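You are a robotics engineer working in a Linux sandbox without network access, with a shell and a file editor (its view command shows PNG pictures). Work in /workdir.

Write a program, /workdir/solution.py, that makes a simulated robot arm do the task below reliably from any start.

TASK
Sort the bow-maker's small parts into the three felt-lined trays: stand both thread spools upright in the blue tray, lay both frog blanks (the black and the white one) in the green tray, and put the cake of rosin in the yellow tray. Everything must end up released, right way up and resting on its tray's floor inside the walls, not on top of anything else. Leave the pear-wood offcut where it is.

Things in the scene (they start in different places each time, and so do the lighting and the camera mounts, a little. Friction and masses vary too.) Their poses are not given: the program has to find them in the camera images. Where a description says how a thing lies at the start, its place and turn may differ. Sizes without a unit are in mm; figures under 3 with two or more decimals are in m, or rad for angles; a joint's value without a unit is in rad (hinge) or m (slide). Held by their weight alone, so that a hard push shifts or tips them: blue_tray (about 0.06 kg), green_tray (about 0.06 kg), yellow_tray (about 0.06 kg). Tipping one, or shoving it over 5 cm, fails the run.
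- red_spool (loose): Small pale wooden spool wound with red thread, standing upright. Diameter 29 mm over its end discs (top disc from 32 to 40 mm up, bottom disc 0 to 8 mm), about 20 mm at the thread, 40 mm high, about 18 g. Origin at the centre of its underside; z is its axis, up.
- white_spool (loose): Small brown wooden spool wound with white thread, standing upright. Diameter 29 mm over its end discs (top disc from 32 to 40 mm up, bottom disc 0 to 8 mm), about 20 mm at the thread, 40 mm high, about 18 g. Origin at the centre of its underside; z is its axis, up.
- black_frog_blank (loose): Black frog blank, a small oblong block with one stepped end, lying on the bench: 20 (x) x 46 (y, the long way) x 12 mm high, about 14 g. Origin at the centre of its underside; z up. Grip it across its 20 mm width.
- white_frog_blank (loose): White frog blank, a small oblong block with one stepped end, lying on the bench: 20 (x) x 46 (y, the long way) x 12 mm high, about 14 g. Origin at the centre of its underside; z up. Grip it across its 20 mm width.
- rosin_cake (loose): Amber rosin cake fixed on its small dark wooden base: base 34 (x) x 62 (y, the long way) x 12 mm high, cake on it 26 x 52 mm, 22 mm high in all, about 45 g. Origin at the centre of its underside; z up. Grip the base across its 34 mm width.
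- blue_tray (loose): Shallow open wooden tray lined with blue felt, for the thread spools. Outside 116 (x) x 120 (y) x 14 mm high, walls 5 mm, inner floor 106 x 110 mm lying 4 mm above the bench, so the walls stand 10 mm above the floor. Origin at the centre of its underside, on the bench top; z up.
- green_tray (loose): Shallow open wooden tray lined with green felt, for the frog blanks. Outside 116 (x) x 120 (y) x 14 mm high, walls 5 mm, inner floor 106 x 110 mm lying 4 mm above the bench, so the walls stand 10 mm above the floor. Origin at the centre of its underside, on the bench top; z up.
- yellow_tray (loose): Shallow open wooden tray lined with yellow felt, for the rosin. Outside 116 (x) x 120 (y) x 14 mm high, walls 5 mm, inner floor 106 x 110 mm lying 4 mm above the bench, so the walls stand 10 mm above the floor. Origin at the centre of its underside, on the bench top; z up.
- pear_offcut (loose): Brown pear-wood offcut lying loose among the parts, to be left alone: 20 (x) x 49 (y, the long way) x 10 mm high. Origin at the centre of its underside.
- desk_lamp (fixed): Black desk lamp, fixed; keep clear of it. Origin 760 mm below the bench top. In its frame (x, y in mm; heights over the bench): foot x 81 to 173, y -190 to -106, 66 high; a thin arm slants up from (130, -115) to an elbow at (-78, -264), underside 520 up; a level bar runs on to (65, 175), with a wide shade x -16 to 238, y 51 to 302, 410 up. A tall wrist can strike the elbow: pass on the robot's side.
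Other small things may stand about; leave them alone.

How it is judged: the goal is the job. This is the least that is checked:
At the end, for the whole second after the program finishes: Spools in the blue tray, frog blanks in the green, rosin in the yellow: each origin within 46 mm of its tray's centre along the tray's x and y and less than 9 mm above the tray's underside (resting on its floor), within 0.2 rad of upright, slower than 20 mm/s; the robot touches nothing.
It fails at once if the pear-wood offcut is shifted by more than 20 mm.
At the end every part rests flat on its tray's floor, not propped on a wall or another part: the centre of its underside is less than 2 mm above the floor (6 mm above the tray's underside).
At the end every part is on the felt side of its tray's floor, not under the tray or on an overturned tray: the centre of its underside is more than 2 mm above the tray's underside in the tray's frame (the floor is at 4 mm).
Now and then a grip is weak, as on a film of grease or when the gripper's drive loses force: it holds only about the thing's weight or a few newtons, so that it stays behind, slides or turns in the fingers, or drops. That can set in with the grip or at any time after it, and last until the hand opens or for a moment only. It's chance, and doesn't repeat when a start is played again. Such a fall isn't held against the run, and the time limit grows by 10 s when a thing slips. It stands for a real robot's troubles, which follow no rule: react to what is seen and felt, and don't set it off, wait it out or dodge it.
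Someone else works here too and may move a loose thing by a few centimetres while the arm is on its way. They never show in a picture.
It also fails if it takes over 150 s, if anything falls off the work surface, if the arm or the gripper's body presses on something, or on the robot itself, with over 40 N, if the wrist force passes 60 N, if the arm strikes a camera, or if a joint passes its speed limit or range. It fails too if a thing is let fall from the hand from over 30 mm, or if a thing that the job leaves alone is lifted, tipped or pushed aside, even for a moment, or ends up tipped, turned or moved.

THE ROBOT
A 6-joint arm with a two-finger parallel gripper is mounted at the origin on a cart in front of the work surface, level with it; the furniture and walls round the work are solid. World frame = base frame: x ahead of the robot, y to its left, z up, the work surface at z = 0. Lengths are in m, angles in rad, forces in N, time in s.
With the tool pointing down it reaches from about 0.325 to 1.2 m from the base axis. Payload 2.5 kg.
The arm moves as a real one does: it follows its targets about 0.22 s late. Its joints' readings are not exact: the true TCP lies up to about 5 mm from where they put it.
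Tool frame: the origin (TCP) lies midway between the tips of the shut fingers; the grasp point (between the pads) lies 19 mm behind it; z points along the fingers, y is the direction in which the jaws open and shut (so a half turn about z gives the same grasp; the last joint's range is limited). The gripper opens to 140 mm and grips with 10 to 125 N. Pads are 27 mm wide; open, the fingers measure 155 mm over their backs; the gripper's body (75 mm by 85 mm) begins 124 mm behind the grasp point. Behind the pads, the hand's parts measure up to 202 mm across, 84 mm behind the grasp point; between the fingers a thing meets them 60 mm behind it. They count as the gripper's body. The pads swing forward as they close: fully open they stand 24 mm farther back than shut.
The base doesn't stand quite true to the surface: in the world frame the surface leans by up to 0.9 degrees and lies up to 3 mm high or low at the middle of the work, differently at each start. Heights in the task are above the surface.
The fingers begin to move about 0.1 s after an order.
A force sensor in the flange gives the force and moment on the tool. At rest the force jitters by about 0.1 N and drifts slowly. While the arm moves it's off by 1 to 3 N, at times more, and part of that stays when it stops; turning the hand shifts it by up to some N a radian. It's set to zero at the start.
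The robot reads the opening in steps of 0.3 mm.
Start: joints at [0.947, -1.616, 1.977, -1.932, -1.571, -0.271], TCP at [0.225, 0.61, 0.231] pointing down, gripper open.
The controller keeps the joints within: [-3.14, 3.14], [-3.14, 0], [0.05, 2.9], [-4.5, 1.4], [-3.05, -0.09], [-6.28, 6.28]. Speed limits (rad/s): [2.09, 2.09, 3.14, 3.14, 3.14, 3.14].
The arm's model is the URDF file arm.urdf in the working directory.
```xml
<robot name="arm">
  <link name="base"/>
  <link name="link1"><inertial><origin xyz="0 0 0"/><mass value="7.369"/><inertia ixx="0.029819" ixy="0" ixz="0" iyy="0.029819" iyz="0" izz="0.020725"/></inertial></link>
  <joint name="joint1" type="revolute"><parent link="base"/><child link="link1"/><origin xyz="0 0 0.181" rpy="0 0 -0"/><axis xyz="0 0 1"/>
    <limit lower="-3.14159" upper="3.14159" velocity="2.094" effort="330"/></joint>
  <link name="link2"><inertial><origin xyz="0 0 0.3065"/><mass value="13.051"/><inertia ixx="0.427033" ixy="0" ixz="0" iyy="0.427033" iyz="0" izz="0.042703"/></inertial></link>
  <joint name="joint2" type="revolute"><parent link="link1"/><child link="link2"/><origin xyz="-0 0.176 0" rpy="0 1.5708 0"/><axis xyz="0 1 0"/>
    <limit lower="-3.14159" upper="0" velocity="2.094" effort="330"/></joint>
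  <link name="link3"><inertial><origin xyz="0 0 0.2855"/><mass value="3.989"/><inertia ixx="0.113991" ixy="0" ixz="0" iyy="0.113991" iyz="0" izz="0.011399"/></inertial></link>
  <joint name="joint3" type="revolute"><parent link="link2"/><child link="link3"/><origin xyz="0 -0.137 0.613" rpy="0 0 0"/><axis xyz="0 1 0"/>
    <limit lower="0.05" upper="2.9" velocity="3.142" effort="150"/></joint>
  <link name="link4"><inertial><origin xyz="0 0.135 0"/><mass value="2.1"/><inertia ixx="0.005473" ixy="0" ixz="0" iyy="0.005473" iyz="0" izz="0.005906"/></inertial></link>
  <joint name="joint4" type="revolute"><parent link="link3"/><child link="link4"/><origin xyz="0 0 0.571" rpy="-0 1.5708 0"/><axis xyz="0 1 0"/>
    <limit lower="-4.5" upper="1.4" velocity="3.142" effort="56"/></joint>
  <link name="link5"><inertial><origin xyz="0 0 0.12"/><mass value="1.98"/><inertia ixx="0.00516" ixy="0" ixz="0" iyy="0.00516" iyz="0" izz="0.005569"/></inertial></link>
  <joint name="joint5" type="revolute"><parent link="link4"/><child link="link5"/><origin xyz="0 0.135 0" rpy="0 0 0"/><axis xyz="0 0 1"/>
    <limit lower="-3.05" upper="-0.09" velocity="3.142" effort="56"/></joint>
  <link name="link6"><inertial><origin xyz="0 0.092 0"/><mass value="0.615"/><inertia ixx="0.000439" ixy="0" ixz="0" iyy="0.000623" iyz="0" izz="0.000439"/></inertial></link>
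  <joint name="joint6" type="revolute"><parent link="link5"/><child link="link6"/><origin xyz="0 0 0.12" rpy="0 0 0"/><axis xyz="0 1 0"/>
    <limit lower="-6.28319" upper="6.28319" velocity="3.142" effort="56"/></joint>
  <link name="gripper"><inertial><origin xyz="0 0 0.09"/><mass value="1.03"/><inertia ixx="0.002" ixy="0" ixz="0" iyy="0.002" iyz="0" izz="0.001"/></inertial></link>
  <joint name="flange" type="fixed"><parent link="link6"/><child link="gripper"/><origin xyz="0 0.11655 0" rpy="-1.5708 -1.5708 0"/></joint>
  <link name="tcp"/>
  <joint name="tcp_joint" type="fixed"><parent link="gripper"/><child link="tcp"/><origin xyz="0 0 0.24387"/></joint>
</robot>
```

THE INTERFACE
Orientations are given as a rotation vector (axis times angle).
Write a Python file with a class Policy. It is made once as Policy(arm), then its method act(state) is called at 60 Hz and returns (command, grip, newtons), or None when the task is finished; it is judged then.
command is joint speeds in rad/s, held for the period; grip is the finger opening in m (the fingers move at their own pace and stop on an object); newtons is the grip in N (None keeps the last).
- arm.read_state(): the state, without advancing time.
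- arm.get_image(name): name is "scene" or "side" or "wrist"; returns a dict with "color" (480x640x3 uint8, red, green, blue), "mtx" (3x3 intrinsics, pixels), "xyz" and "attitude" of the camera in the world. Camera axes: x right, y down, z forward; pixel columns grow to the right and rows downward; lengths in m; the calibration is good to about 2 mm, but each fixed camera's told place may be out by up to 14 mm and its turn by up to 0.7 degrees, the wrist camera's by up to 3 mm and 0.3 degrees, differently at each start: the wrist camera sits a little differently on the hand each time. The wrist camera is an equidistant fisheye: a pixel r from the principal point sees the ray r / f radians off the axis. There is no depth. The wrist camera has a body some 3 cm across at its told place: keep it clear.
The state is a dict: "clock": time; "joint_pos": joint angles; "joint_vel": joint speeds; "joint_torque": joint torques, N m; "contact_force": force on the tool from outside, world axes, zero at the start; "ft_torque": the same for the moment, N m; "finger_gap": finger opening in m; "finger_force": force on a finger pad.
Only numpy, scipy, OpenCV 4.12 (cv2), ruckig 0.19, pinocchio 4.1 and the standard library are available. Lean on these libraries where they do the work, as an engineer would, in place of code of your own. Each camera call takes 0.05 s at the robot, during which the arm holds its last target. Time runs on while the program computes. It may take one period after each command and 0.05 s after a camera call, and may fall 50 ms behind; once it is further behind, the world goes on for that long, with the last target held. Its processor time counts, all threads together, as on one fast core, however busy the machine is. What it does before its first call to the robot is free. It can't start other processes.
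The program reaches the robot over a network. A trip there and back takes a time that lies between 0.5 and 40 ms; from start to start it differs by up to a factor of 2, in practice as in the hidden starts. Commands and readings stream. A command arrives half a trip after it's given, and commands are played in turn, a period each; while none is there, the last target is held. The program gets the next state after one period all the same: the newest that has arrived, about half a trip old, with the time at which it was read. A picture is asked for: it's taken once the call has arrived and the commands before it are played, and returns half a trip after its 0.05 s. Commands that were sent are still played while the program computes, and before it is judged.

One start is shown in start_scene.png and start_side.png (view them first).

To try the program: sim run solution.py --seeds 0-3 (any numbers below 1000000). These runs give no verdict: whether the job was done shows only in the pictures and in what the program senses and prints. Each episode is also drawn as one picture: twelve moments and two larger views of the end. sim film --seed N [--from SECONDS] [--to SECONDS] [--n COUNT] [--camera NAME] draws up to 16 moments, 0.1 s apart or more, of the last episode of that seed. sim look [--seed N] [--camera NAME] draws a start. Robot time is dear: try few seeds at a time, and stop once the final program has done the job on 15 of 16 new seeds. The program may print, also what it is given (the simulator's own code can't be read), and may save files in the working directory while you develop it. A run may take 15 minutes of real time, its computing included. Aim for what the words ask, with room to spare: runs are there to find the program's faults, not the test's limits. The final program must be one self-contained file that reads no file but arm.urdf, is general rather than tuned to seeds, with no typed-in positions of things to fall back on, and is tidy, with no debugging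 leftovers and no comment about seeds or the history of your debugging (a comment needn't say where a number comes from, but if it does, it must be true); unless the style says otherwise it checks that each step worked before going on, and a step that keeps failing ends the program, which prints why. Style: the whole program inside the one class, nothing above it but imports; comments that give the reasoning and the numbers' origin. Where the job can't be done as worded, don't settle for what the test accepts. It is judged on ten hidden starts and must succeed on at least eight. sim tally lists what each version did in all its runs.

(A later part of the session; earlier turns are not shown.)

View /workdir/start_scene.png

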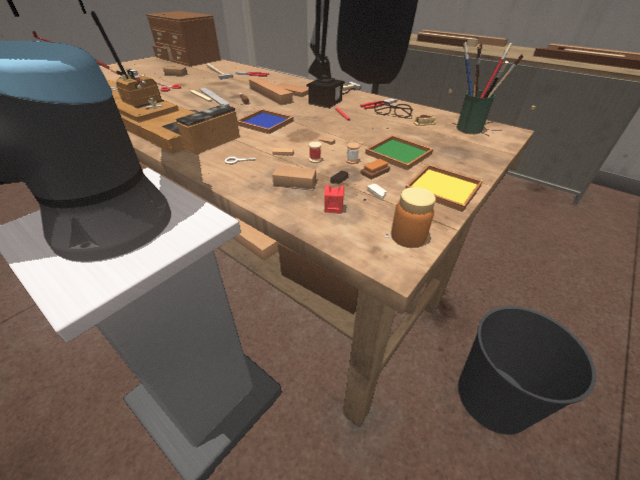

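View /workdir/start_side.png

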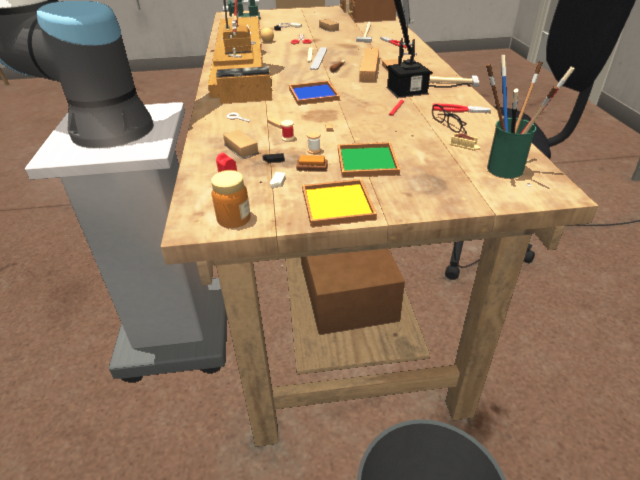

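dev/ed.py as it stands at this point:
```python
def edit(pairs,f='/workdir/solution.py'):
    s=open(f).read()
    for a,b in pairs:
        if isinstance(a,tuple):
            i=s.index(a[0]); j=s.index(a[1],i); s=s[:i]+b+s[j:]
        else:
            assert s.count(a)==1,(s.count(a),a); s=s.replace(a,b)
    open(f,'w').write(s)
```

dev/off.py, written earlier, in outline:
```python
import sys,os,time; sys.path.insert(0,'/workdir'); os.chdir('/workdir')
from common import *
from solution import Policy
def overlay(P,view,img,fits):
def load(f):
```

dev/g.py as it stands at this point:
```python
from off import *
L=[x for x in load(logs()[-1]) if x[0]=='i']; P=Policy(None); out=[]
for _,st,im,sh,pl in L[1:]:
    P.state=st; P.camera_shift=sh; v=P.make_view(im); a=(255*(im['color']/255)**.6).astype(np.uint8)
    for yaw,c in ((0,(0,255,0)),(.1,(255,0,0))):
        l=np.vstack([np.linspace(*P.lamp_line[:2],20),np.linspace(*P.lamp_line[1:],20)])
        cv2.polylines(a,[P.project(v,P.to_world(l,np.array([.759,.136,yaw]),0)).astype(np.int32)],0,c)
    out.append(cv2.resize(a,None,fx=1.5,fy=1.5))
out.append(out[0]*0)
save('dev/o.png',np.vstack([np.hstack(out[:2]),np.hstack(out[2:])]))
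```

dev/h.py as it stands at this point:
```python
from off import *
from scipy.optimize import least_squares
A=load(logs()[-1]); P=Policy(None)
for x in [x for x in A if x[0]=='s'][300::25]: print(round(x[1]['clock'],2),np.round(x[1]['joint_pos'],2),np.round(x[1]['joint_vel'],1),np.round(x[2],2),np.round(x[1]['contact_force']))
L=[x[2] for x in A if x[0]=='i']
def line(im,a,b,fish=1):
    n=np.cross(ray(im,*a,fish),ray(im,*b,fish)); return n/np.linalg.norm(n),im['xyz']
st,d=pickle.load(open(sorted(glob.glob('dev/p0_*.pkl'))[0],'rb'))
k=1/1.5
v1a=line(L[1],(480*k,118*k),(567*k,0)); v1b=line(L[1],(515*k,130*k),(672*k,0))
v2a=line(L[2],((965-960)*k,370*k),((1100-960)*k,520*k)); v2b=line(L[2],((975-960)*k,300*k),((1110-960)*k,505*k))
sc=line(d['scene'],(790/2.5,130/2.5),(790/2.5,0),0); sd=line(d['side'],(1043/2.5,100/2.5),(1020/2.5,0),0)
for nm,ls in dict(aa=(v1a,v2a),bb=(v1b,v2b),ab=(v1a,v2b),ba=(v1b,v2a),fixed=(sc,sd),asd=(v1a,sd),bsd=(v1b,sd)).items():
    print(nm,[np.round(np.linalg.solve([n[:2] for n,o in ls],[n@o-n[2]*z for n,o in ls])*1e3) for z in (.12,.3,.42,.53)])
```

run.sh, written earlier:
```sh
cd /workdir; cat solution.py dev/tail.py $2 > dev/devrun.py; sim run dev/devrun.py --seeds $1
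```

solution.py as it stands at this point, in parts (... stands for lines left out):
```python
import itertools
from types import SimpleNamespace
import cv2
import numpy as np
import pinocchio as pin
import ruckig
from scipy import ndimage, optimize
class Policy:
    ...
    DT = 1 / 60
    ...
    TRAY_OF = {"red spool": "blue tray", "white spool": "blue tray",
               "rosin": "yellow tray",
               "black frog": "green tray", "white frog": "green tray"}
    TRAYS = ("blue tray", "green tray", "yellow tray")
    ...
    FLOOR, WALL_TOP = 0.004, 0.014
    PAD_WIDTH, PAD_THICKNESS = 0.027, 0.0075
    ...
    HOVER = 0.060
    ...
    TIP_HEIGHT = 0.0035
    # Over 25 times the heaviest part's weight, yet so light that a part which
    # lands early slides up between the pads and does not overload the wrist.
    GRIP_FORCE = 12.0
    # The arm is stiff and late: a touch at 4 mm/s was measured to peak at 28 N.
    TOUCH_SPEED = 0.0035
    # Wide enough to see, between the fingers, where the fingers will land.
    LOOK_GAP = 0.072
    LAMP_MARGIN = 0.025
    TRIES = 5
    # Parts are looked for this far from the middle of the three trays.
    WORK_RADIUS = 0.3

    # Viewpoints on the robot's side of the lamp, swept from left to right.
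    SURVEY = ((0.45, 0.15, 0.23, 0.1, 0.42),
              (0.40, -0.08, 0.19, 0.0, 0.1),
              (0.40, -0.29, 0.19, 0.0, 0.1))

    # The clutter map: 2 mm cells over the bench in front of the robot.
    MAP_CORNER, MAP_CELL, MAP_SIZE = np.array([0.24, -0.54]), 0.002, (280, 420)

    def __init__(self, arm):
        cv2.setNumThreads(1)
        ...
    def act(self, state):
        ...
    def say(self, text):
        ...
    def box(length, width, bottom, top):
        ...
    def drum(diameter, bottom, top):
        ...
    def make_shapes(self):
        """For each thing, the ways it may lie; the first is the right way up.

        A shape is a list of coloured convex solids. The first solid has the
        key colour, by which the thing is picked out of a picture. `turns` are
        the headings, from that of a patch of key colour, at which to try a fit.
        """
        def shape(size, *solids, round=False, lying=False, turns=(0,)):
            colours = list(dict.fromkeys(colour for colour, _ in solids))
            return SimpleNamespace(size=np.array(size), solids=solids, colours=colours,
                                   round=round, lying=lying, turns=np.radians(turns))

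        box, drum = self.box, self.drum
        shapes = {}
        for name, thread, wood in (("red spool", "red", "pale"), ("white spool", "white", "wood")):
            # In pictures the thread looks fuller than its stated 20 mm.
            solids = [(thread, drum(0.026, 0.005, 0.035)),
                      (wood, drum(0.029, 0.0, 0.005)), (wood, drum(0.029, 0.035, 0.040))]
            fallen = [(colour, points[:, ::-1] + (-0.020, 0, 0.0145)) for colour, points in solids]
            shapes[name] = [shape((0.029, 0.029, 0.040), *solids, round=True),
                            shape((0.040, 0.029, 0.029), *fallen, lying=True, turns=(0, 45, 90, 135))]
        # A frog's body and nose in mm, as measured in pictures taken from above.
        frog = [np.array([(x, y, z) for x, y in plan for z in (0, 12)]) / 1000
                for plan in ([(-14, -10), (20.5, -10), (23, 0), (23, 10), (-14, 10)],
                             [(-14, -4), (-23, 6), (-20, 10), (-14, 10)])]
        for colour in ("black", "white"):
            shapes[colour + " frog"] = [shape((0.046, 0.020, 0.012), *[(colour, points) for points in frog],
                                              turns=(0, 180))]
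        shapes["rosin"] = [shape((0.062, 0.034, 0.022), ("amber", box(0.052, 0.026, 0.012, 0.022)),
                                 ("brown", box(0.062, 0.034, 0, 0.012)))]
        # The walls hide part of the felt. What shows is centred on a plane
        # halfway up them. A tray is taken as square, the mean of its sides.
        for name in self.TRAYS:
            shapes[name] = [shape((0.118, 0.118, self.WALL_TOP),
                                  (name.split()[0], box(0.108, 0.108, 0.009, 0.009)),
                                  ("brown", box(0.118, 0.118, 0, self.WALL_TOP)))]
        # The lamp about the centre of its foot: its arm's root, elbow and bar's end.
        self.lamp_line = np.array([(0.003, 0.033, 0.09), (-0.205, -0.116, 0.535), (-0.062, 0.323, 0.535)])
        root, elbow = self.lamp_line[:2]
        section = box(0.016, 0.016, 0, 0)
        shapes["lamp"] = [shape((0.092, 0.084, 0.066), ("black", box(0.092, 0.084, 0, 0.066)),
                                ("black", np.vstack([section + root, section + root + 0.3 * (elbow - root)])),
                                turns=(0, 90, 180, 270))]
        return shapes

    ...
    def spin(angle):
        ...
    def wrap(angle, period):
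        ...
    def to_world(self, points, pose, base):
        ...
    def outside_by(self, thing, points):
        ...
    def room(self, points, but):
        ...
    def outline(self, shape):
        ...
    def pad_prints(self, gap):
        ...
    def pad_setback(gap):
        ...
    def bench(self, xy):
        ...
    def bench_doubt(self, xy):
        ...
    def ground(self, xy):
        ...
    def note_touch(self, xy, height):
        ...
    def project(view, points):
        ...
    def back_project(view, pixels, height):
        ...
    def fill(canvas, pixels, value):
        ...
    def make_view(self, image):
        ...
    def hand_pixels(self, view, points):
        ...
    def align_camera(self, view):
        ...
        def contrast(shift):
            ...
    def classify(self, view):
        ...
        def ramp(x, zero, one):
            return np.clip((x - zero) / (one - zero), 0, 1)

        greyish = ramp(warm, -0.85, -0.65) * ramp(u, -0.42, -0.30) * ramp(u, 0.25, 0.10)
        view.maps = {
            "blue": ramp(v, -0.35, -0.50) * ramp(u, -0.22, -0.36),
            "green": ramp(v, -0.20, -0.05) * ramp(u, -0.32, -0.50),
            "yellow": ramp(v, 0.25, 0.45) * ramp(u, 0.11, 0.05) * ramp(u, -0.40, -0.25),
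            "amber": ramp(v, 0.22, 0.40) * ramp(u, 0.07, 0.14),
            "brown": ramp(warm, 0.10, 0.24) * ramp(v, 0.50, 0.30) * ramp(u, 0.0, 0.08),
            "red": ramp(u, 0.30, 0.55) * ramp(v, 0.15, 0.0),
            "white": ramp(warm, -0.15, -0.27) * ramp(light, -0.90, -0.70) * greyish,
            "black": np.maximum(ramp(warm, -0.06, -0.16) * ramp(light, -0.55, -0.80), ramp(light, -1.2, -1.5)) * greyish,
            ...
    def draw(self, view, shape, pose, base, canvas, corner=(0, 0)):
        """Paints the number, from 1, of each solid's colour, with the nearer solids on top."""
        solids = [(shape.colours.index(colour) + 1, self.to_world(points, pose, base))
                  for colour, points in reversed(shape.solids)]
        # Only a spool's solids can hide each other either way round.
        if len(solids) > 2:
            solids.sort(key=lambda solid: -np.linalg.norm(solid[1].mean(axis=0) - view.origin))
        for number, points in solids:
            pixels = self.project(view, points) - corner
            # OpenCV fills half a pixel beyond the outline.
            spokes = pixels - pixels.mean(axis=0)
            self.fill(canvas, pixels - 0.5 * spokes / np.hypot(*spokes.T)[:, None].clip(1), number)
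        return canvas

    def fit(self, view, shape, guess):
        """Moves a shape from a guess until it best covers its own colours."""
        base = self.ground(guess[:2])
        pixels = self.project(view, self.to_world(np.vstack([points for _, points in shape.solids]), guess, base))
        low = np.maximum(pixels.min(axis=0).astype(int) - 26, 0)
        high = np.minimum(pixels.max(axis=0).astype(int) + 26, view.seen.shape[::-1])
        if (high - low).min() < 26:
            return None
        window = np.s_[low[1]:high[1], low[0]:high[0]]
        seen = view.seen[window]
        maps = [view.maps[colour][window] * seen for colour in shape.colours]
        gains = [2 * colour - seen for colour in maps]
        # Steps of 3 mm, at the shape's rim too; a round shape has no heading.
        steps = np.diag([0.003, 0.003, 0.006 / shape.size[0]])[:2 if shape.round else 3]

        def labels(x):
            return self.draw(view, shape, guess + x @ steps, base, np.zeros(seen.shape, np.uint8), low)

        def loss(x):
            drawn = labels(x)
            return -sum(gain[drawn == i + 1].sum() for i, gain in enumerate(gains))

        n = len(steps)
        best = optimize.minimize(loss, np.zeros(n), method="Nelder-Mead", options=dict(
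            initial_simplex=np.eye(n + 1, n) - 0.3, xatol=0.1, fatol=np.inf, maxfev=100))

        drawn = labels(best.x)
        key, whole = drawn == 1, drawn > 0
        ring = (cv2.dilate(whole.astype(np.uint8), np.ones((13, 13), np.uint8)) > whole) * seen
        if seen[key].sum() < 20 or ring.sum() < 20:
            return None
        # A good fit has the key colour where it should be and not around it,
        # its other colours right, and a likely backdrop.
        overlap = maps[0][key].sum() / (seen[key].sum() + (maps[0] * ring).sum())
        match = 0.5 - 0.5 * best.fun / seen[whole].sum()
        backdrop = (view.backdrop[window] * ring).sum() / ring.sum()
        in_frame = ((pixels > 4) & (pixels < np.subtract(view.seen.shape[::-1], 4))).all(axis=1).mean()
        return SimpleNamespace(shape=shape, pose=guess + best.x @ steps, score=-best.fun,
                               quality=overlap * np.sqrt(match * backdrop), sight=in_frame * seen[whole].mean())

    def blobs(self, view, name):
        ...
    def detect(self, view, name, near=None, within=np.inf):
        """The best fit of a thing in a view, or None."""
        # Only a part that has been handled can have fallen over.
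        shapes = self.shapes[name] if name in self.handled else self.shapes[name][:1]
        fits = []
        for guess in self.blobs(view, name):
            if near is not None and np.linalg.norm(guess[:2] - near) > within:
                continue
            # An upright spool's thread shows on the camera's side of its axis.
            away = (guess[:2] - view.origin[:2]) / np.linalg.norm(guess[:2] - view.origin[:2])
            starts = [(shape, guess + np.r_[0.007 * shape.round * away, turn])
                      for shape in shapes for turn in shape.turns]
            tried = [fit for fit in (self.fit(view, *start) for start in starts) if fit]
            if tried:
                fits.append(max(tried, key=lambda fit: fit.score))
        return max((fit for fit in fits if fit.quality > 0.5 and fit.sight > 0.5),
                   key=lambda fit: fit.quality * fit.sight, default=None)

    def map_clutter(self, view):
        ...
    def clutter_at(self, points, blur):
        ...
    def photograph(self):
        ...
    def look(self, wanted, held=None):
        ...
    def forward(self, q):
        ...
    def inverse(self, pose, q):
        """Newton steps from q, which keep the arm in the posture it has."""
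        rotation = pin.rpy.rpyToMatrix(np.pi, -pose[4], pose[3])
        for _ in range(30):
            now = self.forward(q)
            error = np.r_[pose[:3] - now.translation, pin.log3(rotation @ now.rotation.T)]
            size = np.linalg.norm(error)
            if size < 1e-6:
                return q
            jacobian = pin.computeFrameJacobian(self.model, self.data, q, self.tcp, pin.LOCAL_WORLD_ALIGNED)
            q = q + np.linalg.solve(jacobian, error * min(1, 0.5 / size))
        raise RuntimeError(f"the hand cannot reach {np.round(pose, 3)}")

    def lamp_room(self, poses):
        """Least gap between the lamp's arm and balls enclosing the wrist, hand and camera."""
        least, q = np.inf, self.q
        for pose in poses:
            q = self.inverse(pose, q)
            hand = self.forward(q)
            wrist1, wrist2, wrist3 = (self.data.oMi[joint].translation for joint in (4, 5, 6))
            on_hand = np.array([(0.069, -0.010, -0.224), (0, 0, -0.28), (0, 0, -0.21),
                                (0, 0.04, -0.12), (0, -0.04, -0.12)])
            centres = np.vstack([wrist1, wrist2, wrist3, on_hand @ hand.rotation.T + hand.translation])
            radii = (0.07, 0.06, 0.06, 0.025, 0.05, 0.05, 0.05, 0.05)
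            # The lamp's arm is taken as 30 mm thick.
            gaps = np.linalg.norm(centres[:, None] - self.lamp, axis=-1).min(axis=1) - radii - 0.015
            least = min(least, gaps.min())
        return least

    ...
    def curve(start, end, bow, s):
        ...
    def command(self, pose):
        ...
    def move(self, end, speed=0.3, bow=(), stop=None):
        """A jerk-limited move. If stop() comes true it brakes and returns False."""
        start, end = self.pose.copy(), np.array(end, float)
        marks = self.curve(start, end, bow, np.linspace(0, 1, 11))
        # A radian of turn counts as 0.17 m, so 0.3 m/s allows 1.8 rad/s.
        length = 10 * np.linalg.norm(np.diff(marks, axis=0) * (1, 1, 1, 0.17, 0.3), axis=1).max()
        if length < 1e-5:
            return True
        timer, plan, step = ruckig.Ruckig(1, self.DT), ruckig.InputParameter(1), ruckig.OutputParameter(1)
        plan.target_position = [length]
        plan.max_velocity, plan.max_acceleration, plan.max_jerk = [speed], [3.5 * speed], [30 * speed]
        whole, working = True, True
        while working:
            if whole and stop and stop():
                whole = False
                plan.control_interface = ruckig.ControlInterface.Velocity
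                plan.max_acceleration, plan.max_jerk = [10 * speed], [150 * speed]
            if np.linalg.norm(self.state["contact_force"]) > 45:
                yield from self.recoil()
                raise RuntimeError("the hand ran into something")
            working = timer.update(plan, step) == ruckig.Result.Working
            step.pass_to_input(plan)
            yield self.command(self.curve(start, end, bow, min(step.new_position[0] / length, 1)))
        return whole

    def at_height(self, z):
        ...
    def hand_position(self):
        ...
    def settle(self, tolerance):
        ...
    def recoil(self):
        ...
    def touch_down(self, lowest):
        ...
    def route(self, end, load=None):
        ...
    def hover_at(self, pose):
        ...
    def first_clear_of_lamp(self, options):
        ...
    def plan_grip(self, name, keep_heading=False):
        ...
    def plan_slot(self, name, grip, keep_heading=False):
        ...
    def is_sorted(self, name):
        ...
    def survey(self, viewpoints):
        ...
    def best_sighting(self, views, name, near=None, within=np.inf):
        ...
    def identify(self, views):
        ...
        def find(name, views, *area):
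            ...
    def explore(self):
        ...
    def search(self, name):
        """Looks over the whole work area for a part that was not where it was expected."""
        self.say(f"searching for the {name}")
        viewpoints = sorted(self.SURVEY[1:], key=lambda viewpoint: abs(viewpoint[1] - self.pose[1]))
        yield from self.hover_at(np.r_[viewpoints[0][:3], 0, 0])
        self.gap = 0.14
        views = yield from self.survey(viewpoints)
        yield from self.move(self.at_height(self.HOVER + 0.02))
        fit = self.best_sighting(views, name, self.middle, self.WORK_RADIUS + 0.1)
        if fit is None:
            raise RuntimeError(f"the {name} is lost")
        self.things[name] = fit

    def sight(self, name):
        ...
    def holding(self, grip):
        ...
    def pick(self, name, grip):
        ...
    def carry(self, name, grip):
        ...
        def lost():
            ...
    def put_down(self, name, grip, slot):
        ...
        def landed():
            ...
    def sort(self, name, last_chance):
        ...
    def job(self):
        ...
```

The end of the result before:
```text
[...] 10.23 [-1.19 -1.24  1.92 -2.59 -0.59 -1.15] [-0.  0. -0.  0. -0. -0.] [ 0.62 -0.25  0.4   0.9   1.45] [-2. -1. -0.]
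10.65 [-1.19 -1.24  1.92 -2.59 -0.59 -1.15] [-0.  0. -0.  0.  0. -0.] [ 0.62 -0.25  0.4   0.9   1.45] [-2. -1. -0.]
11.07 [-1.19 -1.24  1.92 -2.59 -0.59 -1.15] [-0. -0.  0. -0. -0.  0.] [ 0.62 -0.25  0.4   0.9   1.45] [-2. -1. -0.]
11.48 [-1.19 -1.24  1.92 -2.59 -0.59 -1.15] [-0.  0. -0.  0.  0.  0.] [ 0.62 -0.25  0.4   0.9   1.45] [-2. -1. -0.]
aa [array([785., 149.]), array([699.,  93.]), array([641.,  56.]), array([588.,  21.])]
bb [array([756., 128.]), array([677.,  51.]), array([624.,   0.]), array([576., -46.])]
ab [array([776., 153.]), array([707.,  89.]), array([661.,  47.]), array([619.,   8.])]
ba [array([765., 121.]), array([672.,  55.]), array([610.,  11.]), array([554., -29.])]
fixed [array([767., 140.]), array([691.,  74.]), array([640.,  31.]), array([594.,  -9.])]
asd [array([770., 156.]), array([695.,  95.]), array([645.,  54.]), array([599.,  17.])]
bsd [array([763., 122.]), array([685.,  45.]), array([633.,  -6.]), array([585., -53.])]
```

```bash
cd /workdir; cat > dev/e2.py <<'E'
from ed import edit
edit([
("(0.45, 0.15, 0.23, 0.1, 0.42)","(0.46, 0.14, 0.24, 0.0, 0.58)"),
("LAMP_MARGIN = 0.025","LAMP_MARGIN = 0.015"),
(("        # The lamp about the centre","        return shapes"),'''        # The lamp about the centre of its foot. The elbow and the bar's end are
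        # the task's; the slanting arm is two rods, triangulated from pictures.
        self.lamp_line = np.array([(0.008, 0.002, 0.11), (-0.185, -0.125, 0.53),
                                   (-0.205, -0.116, 0.55), (-0.062, 0.323, 0.55)])
        rods = [("black", np.vstack([box(0.011, 0.011, 0, 0) + end for end in ends]))
                for ends in (((0.018, 0.014, 0.12), (-0.039, -0.018, 0.24)),
                             ((0.000, -0.011, 0.12), (-0.059, -0.054, 0.24)))]
        shapes["lamp"] = [shape((0.092, 0.084, 0.066), ("black", box(0.088, 0.080, 0, 0.066)), *rods,
                                turns=range(0, 360, 30))]
'''),
("        # Only a spool's solids can hide each other either way round.\n        if len(solids) > 2:","        # A spool's solids can hide each other either way round.\n        if shape.round or shape.lying:"),
('''"black": np.maximum(ramp(warm, -0.06, -0.16) * ramp(light, -0.55, -0.80), ramp(light, -1.2, -1.5)) * greyish,''',
 '''# Glare tints black towards the bench's colour; it stays darker than shadow.
            "black": ramp(light, -0.50, -0.72) * ramp(light + 3 * warm, -0.70, -0.95) * greyish,'''),
("# The lamp's arm is taken as 30 mm thick.","# The two rods lie within 30 mm of the lamp's centre line."),
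("- radii - 0.015","- radii - 0.03"),
("            if size < 1e-6:\n                return q\n","""            if size < 1e-6:
                if (self.model.lowerPositionLimit + 0.03 < q).all() and (q < self.model.upperPositionLimit - 0.03).all():
                    return q
                break
"""),
("        if length < 1e-5:\n            return True\n","""        if length < 1e-5:
            return True
        # No joint may need more than 70 % of its speed limit.
        joints = list(itertools.accumulate(marks[1:], lambda q, mark: self.inverse(mark, q), initial=self.q))
        length = max(length, 10 * speed / 0.7 * np.abs(np.diff(joints, axis=0) / self.model.velocityLimit).max())
"""),
])
E
cd dev; python3 e2.py; cd ..; cat > dev/g.py <<'E'
from off import *
for f in logs():
    _,st,im,sh,pl=[x for x in load(f) if x[0]=='i'][1]; P=Policy(None)
    P.state=st; P.camera_shift=sh; v=P.classify(P.make_view(im)); t=time.time(); f=P.detect(v,'lamp'); print(f and (f.pose,f.quality,f.sight),time.time()-t)
E
python3 dev/g.py;  time sh dev/run.sh 1
```

```text
(array([0.76992362, 0.13544816, 0.2189969 ]), np.float64(0.7382470157574246), np.float64(0.6)) 0.5065150260925293
(array([0.77198104, 0.13355852, 0.26352897]), np.float64(0.569235215731681), np.float64(1.0)) 0.5759322643280029
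seed 1: ran (7.73 s, 0.23 s of it while the program computed)
  peaks (forces smoothed over 0.04 s; joint_speed as a share of its limit): {'wrist_N': 1.86, 'joint_speed': 0.42}
  printed:
    dev/log/1799217931923.pkl
       6.1 s  giving up: cannot find the red spool
seed 1 drawn, picture: /workdir/pics/film_12_1.png
1 run

real	0m35.490s
user	0m0.068s
sys	0m0.029s
```

```bash
cd /workdir; cat > dev/g.py <<'E'
from off import *
out=[]
for f in logs()[-2:]:
    _,st,im,sh,pl=[x for x in load(f) if x[0]=='i'][1]; P=Policy(None)
    P.state=st; P.camera_shift=sh; v=P.classify(P.make_view(im)); f=P.detect(v,'lamp'); print(f.pose)
    out.append(cv2.resize(overlay(P,v,(255*(im['color']/255)**.6).astype(np.uint8),{'lamp':f})[:270,340:700],(800,600)))
o2=[]
for _,st,im,sh,pl in [x for x in load(logs()[-1]) if x[0]=='i'][1:]:
    P.state=st; v=P.classify(P.make_view(im))
    for n in ('red spool','white spool'):
        for b in P.blobs(v,n):
            f=P.fit(v,P.shapes[n][0],b)
            if f and .38<b[0]<.6 and b[1]<.1: print(n,f.pose,f.quality,f.sight)
    o2.append(cv2.resize(np.hstack([im['color'][100:300,360:],(np.dstack([v.maps['red'],v.maps['pale'],v.maps['white']])*255).astype(np.uint8)[100:300,360:]]),(800,286)))
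o2.append(o2[0]*0)
save('dev/o.png',np.vstack([np.hstack(out),np.hstack(o2[:2]),np.hstack(o2[2:])]))
E
python3 dev/g.py
```

View /workdir/dev/o.png

```text
[0.77198104 0.13355852 0.26352897]
[0.77108026 0.13623162 0.2813943 ]
white spool [ 0.40674527 -0.23133941  2.93151066] 0.4847248715406695 1.0
white spool [ 0.442858   -0.08534269  0.5146954 ] 0.2643430429219081 1.0
white spool [ 0.59586408 -0.49994578  1.34300684] 0.06875368225910662 1.0
```

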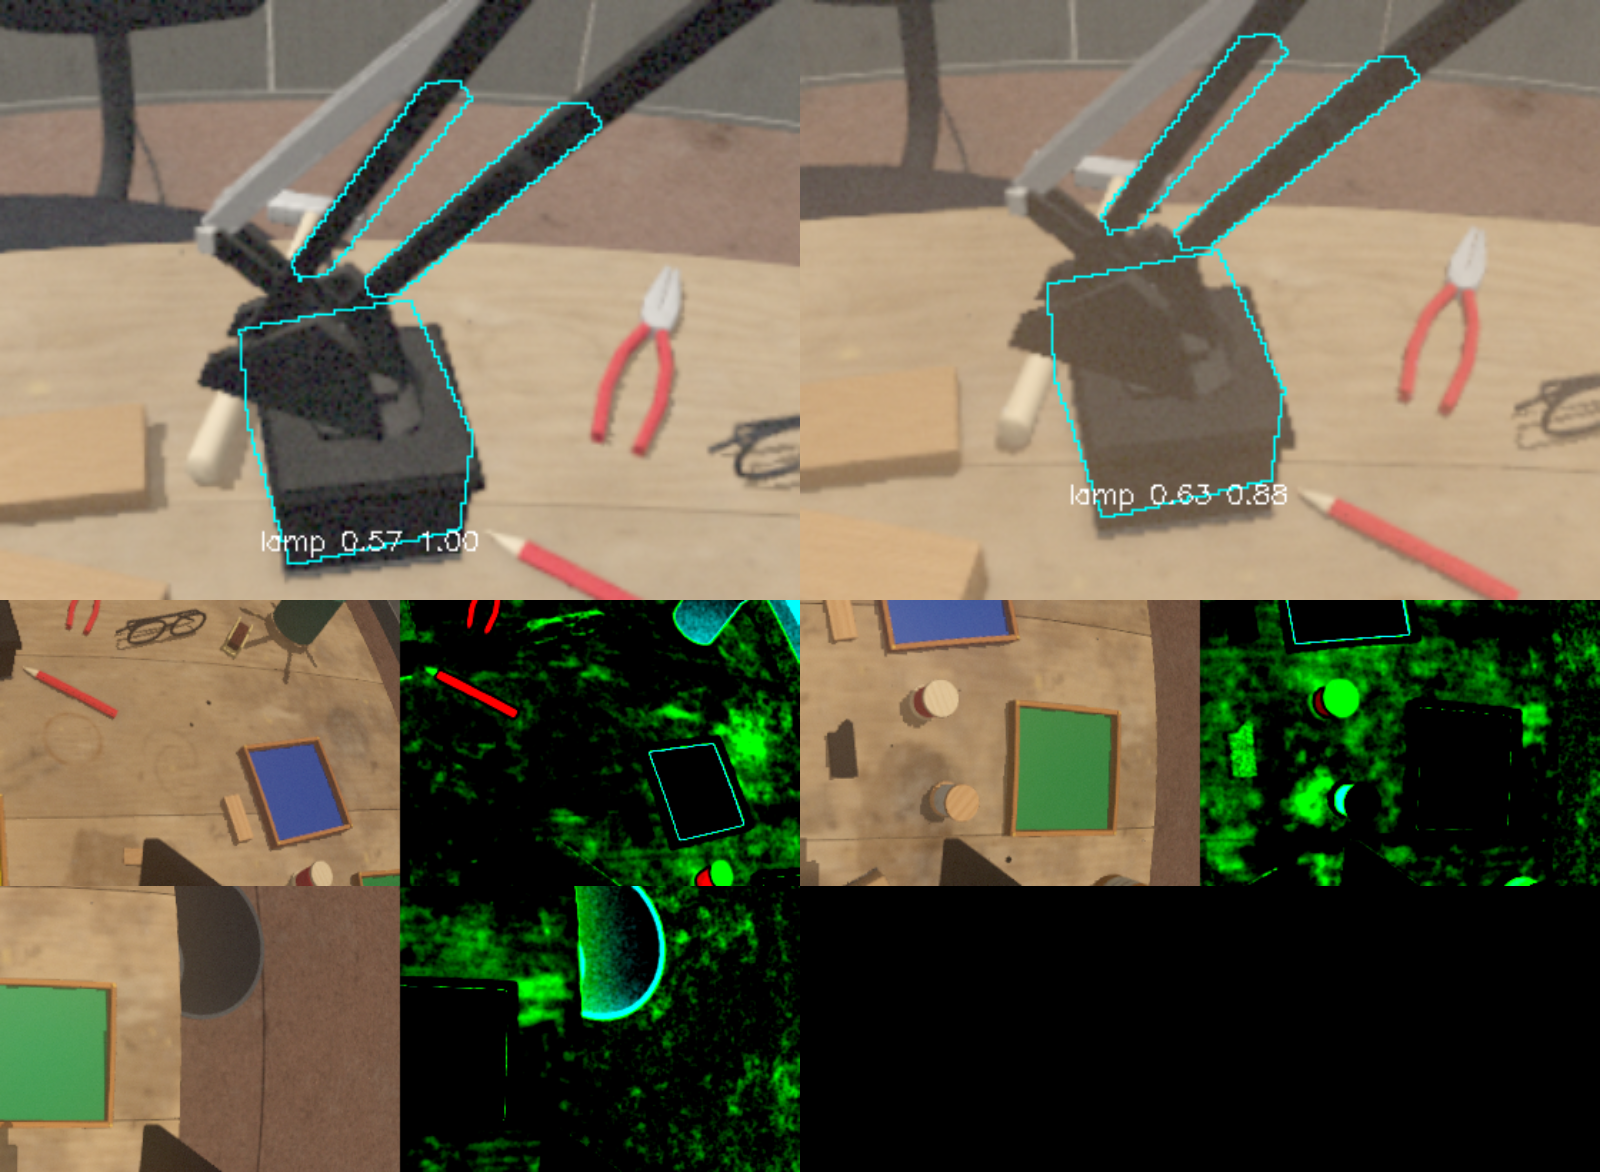

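```bash
cd /workdir; cat > dev/h.py <<'E'
from off import *
_,st,im,sh,pl=[x for x in load(logs()[-2]) if x[0]=='i'][1]; P=Policy(None)
P.state=st; P.camera_shift=sh; v=P.make_view(im)
def w(X,Y,z): return P.back_project(v,np.array([(340+X*.45)/1.5,Y*.45/1.5]),z)
a,b,c,d=w(287,574,0),w(463,556,0),w(484,478,.066),w(450,326,.066)
print(a,b,c,d,np.arctan2(*(a-b)[::-1])-np.pi/2,np.arctan2(*(d-c)[::-1]))
o=np.array([.760,.136]); R=P.spin(.11)
for n,(X,Y,z) in dict(a=(287,574,0),b=(463,556,0),c=(484,478,.066),d=(450,326,.066),t1=(200,380,.11),t2=(235,315,.12),t3=(215,240,.14),t4=(350,268,.12),ra0=(308,268,.12),ra1=(440,85,.24),rb0=(380,285,.12),rb1=(590,110,.24)).items(): print(n,np.round((w(X,Y,z)-o)@R*1e3),z)
E
python3 dev/h.py
```

```text
[0.71294562 0.16157781] [0.72353514 0.08157906] [0.71673815 0.0793014 ] [0.80601471 0.08838236] 0.13160605706613726 0.10136860300759973
a [-44.  31.] 0
b [-42. -50.] 0
c [-49. -52.] 0.066
d [ 41. -52.] 0.066
t1 [-23.  59.] 0.11
t2 [ 1. 44.] 0.12
t3 [25. 49.] 0.14
t4 [24. -4.] 0.12
ra0 [26. 12.] 0.12
ra1 [-22. -26.] 0.24
rb0 [ 12. -15.] 0.12
rb1 [-37. -71.] 0.24
```

```bash
cd /workdir; cat > dev/e3.py <<'E'
from ed import edit
edit([
(("        # The lamp about the centre","        return shapes"),'''        # The lamp about the centre of its foot. The elbow and the bar's end are
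        # the task's; the slanting arm is two rods, measured in pictures.
        self.lamp_line = np.array([(0.012, 0.012, 0.12), (-0.181, -0.117, 0.53),
                                   (-0.205, -0.116, 0.55), (-0.062, 0.323, 0.55)])
        rods = [("black", np.vstack([box(0.011, 0.011, 0, 0) + end for end in ends]))
                for ends in (((0.030, 0.022, 0.12), (-0.018, -0.016, 0.24)),
                             ((0.016, -0.005, 0.12), (-0.033, -0.061, 0.24)))]
        shapes["lamp"] = [shape((0.092, 0.084, 0.066), ("black", box(0.084, 0.080, 0, 0.066)), *rods,
                                turns=range(0, 360, 30))]
'''),
("""              (0.40, -0.08, 0.19, 0.0, 0.1),
              (0.40, -0.29, 0.19, 0.0, 0.1))""","""              (0.39, 0.08, 0.18, 0.0, 0.1),
              (0.40, -0.14, 0.18, 0.0, 0.1),
              (0.40, -0.36, 0.18, 0.0, 0.1))"""),
("    # Viewpoints on the robot's side of the lamp, swept from left to right.\n","    # Viewpoints on the robot's side of the lamp. The first looks out at the lamp;\n    # the rest are spread so that each spool shows its thread from some slant.\n"),
('"red": ramp(u, 0.30, 0.55) * ramp(v, 0.15, 0.0),','"red": ramp(u - v, 0.22, 0.45) * ramp(u, 0.05, 0.20),'),
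("""        overlap = maps[0][key].sum() / (seen[key].sum() + (maps[0] * ring).sum())
""","""        core = ndimage.binary_erosion(key) * seen
        overlap = (maps[0] * core).sum() / (core.sum() + (maps[0] * ring).sum())
"""),
("""        if seen[key].sum() < 20 or ring.sum() < 20:
            return None
""","""        if min(core.sum(), ring.sum()) < 10:
            return None
"""),
("        core = ndimage.binary_erosion(key) * seen\n",""),
("        key, whole = drawn == 1, drawn > 0\n","        whole = drawn > 0\n        core = ndimage.binary_erosion(drawn == 1) * seen\n"),
("viewpoints = sorted(self.SURVEY[1:], key=lambda viewpoint: abs(viewpoint[1] - self.pose[1]))","viewpoints = self.SURVEY[1:] if self.pose[1] > self.middle[1] else self.SURVEY[:0:-1]"),
("fit.quality > 0.5 and","fit.quality > 0.45 and"),
])
E
cd dev; python3 e3.py; cd ..; python3 dev/g.py;  time sh dev/run.sh 1
```

```text
[0.75764355 0.12860391 1.73006746]
[0.75982008 0.12995151 1.5323545 ]
red spool [ 0.48671112 -0.21290087  0.29037364] 0.7986750109267654 1.0
white spool [ 0.40674527 -0.23133941  2.93151066] 0.6717948169558059 1.0
white spool [ 0.442858   -0.08534269  0.5146954 ] 0.23226949454313583 1.0
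white spool [ 0.59586408 -0.49994578  1.34300684] 0.06774861544578974 1.0
seed 1: ran (19.32 s, 0.52 s of it while the program computed)
  peaks (forces smoothed over 0.04 s; joint_speed as a share of its limit): {'wrist_N': 17.19, 'joint_speed': 0.42}
  printed:
    dev/log/1799218042497.pkl
       7.3 s     cam [1.1 1.7 1.8] lamp [870. -55. 530.] blue tray(590 -232 q0.84) green tray(431 -351 q0.94) yellow tray(521 162 q0.93) red spool(484 -213 q0.87) white spool(408 -231 q0.79) rosin(451 -9 q0.90) black frog(444 -142 q0.87) white frog(451 -87 q0.94)
      10.0 s     look red spool(484 -215 98 q0.74 s1.00)
      10.0 s     pick red spool yaw 0 gap 45 cost 0.00 doubtful False
      14.8 s     touch -0.6 doubt 9.6
      15.6 s     gap 26.3 F 11.7
      17.9 s     look 
      17.9 s  giving up: the blue tray is not in sight
seed 1 drawn, picture: /workdir/pics/film_13_1.png
1 run

real	1m18.880s
user	0m0.069s
sys	0m0.036s
```

```bash
cd /workdir; cat > dev/v.py <<'E'
from off import *
# usage: v.py logindex first count
A=load(logs()[int(sys.argv[1])]); P=Policy(None); out=[]; k=0
for i,x in enumerate(A):
    if x[0]!='i': continue
    k+=1
    if not int(sys.argv[2])<=k-1<int(sys.argv[2])+int(sys.argv[3]): continue
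    _,st,im,sh,pl=x; P.state=st; P.camera_shift=sh; P.plane=pl; P.middle=np.array([.5,-.15]); v=P.classify(P.make_view(im)); fits={}
    if i+1<len(A) and A[i+1][0]=='t': P.things=A[i+1][1]; fits={n:P.things[n] for n in A[i+1][2]}
    a=overlay(P,v,im['color'],fits)[:560,130:870].copy(); cv2.putText(a,'%d t=%.1f'%(k-1,st['clock']),(5,20),0,.6,(255,255,255)); out.append(a)
    for n in sys.argv[4:]:
        for b in P.blobs(v,n):
          for sp in P.shapes[n]:
            for t in sp.turns:
              f=P.fit(v,sp,b+(0,0,t)); print(k-1,n,np.round(b,3),f and (np.round(f.pose,3),round(f.score),round(f.quality,2),round(f.sight,2)))
while len(out)%3: out.append(out[0]*0)
save('dev/o.png',np.vstack([np.hstack(out[i:i+3]) for i in range(0,len(out),3)]))
E
python3 dev/v.py -1 1 1 lamp; python3 dev/v.py -1 1 6 'blue tray'
```

View /workdir/dev/o.png

```text
1 lamp [ 0.837 -0.314  2.697] (array([ 0.852, -0.312,  2.475]), -151, np.float64(0.23), np.float64(0.8))
1 lamp [ 0.837 -0.314  2.697] (array([ 0.838, -0.336,  3.818]), -35, np.float64(0.23), np.float64(0.98))
1 lamp [ 0.837 -0.314  2.697] (array([ 0.846, -0.33 ,  3.949]), 102, np.float64(0.26), np.float64(1.0))
1 lamp [ 0.837 -0.314  2.697] (array([ 0.847, -0.334,  4.321]), 30, np.float64(0.26), np.float64(1.0))
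1 lamp [ 0.837 -0.314  2.697] (array([ 0.84 , -0.333,  5.386]), 371, np.float64(0.3), np.float64(0.92))
1 lamp [ 0.837 -0.314  2.697] (array([ 0.844, -0.332,  5.434]), 315, np.float64(0.29), np.float64(0.8))
1 lamp [ 0.837 -0.314  2.697] (array([ 0.851, -0.333,  5.425]), 284, np.float64(0.29), np.float64(0.68))
1 lamp [ 0.837 -0.314  2.697] (array([ 0.844, -0.334,  7.058]), 199, np.float64(0.31), np.float64(0.62))
1 lamp [ 0.837 -0.314  2.697] (array([ 0.844, -0.334,  7.084]), 205, np.float64(0.31), np.float64(0.65))
1 lamp [ 0.837 -0.314  2.697] (array([ 0.851, -0.339,  7.088]), 170, np.float64(0.3), np.float64(0.8))
1 lamp [ 0.837 -0.314  2.697] (array([ 0.852, -0.335,  8.038]), -597, np.float64(0.2), np.float64(1.0))
1 lamp [ 0.837 -0.314  2.697] (array([ 0.851, -0.339,  8.701]), 38, np.float64(0.23), np.float64(0.8))
1 lamp [0.798 0.136 0.038] (array([0.802, 0.144, 0.332]), 3004, np.float64(0.46), np.float64(0.6))
1 lamp [0.798 0.136 0.038] (array([0.782, 0.143, 0.876]), 3160, np.float64(0.47), np.float64(0.6))
1 lamp [0.798 0.136 0.038] (array([0.783, 0.143, 0.86 ]), 3153, np.float64(0.47), np.float64(0.6))
1 lamp [0.798 0.136 0.038] (array([0.76 , 0.13 , 1.532]), 3694, np.float64(0.6), np.float64(0.6))
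1 lamp [0.798 0.136 0.038] (array([0.759, 0.13 , 1.548]), 3691, np.float64(0.6), np.float64(0.6))
1 lamp [0.798 0.136 0.038] (array([0.769, 0.133, 3.333]), 2960, np.float64(0.44), np.float64(0.6))
1 lamp [0.798 0.136 0.038] (array([0.784, 0.137, 3.419]), 2915, np.float64(0.44), np.float64(0.6))
1 lamp [0.798 0.136 0.038] (array([0.773, 0.134, 3.314]), 2955, np.float64(0.44), np.float64(0.6))
1 lamp [0.798 0.136 0.038] (array([0.795, 0.139, 4.19 ]), 2303, np.float64(0.37), np.float64(0.68))
1 lamp [0.798 0.136 0.038] (array([0.771, 0.135, 5.139]), 2980, np.float64(0.5), np.float64(0.8))
1 lamp [0.798 0.136 0.038] (array([0.778, 0.136, 5.182]), 3013, np.float64(0.51), np.float64(0.8))
1 lamp [0.798 0.136 0.038] (array([0.797, 0.146, 5.622]), 2630, np.float64(0.46), np.float64(0.8))
1 blue tray [ 0.591 -0.231  0.158] (array([ 0.592, -0.234,  0.165]), 1806, np.float64(0.72), np.float64(1.0))
2 blue tray [ 0.59  -0.227  0.166] (array([ 0.591, -0.23 ,  0.166]), 2896, np.float64(0.74), np.float64(1.0))
3 blue tray [ 0.589 -0.23   1.723] (array([ 0.591, -0.232,  1.726]), 5977, np.float64(0.81), np.float64(1.0))
4 blue tray [ 0.588 -0.233  1.715] (array([ 0.59 , -0.232,  1.715]), 6652, np.float64(0.84), np.float64(1.0))
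5 blue tray [ 0.589 -0.232  1.721] (array([ 0.591, -0.233,  1.716]), 16408, np.float64(0.83), np.float64(1.0))
```

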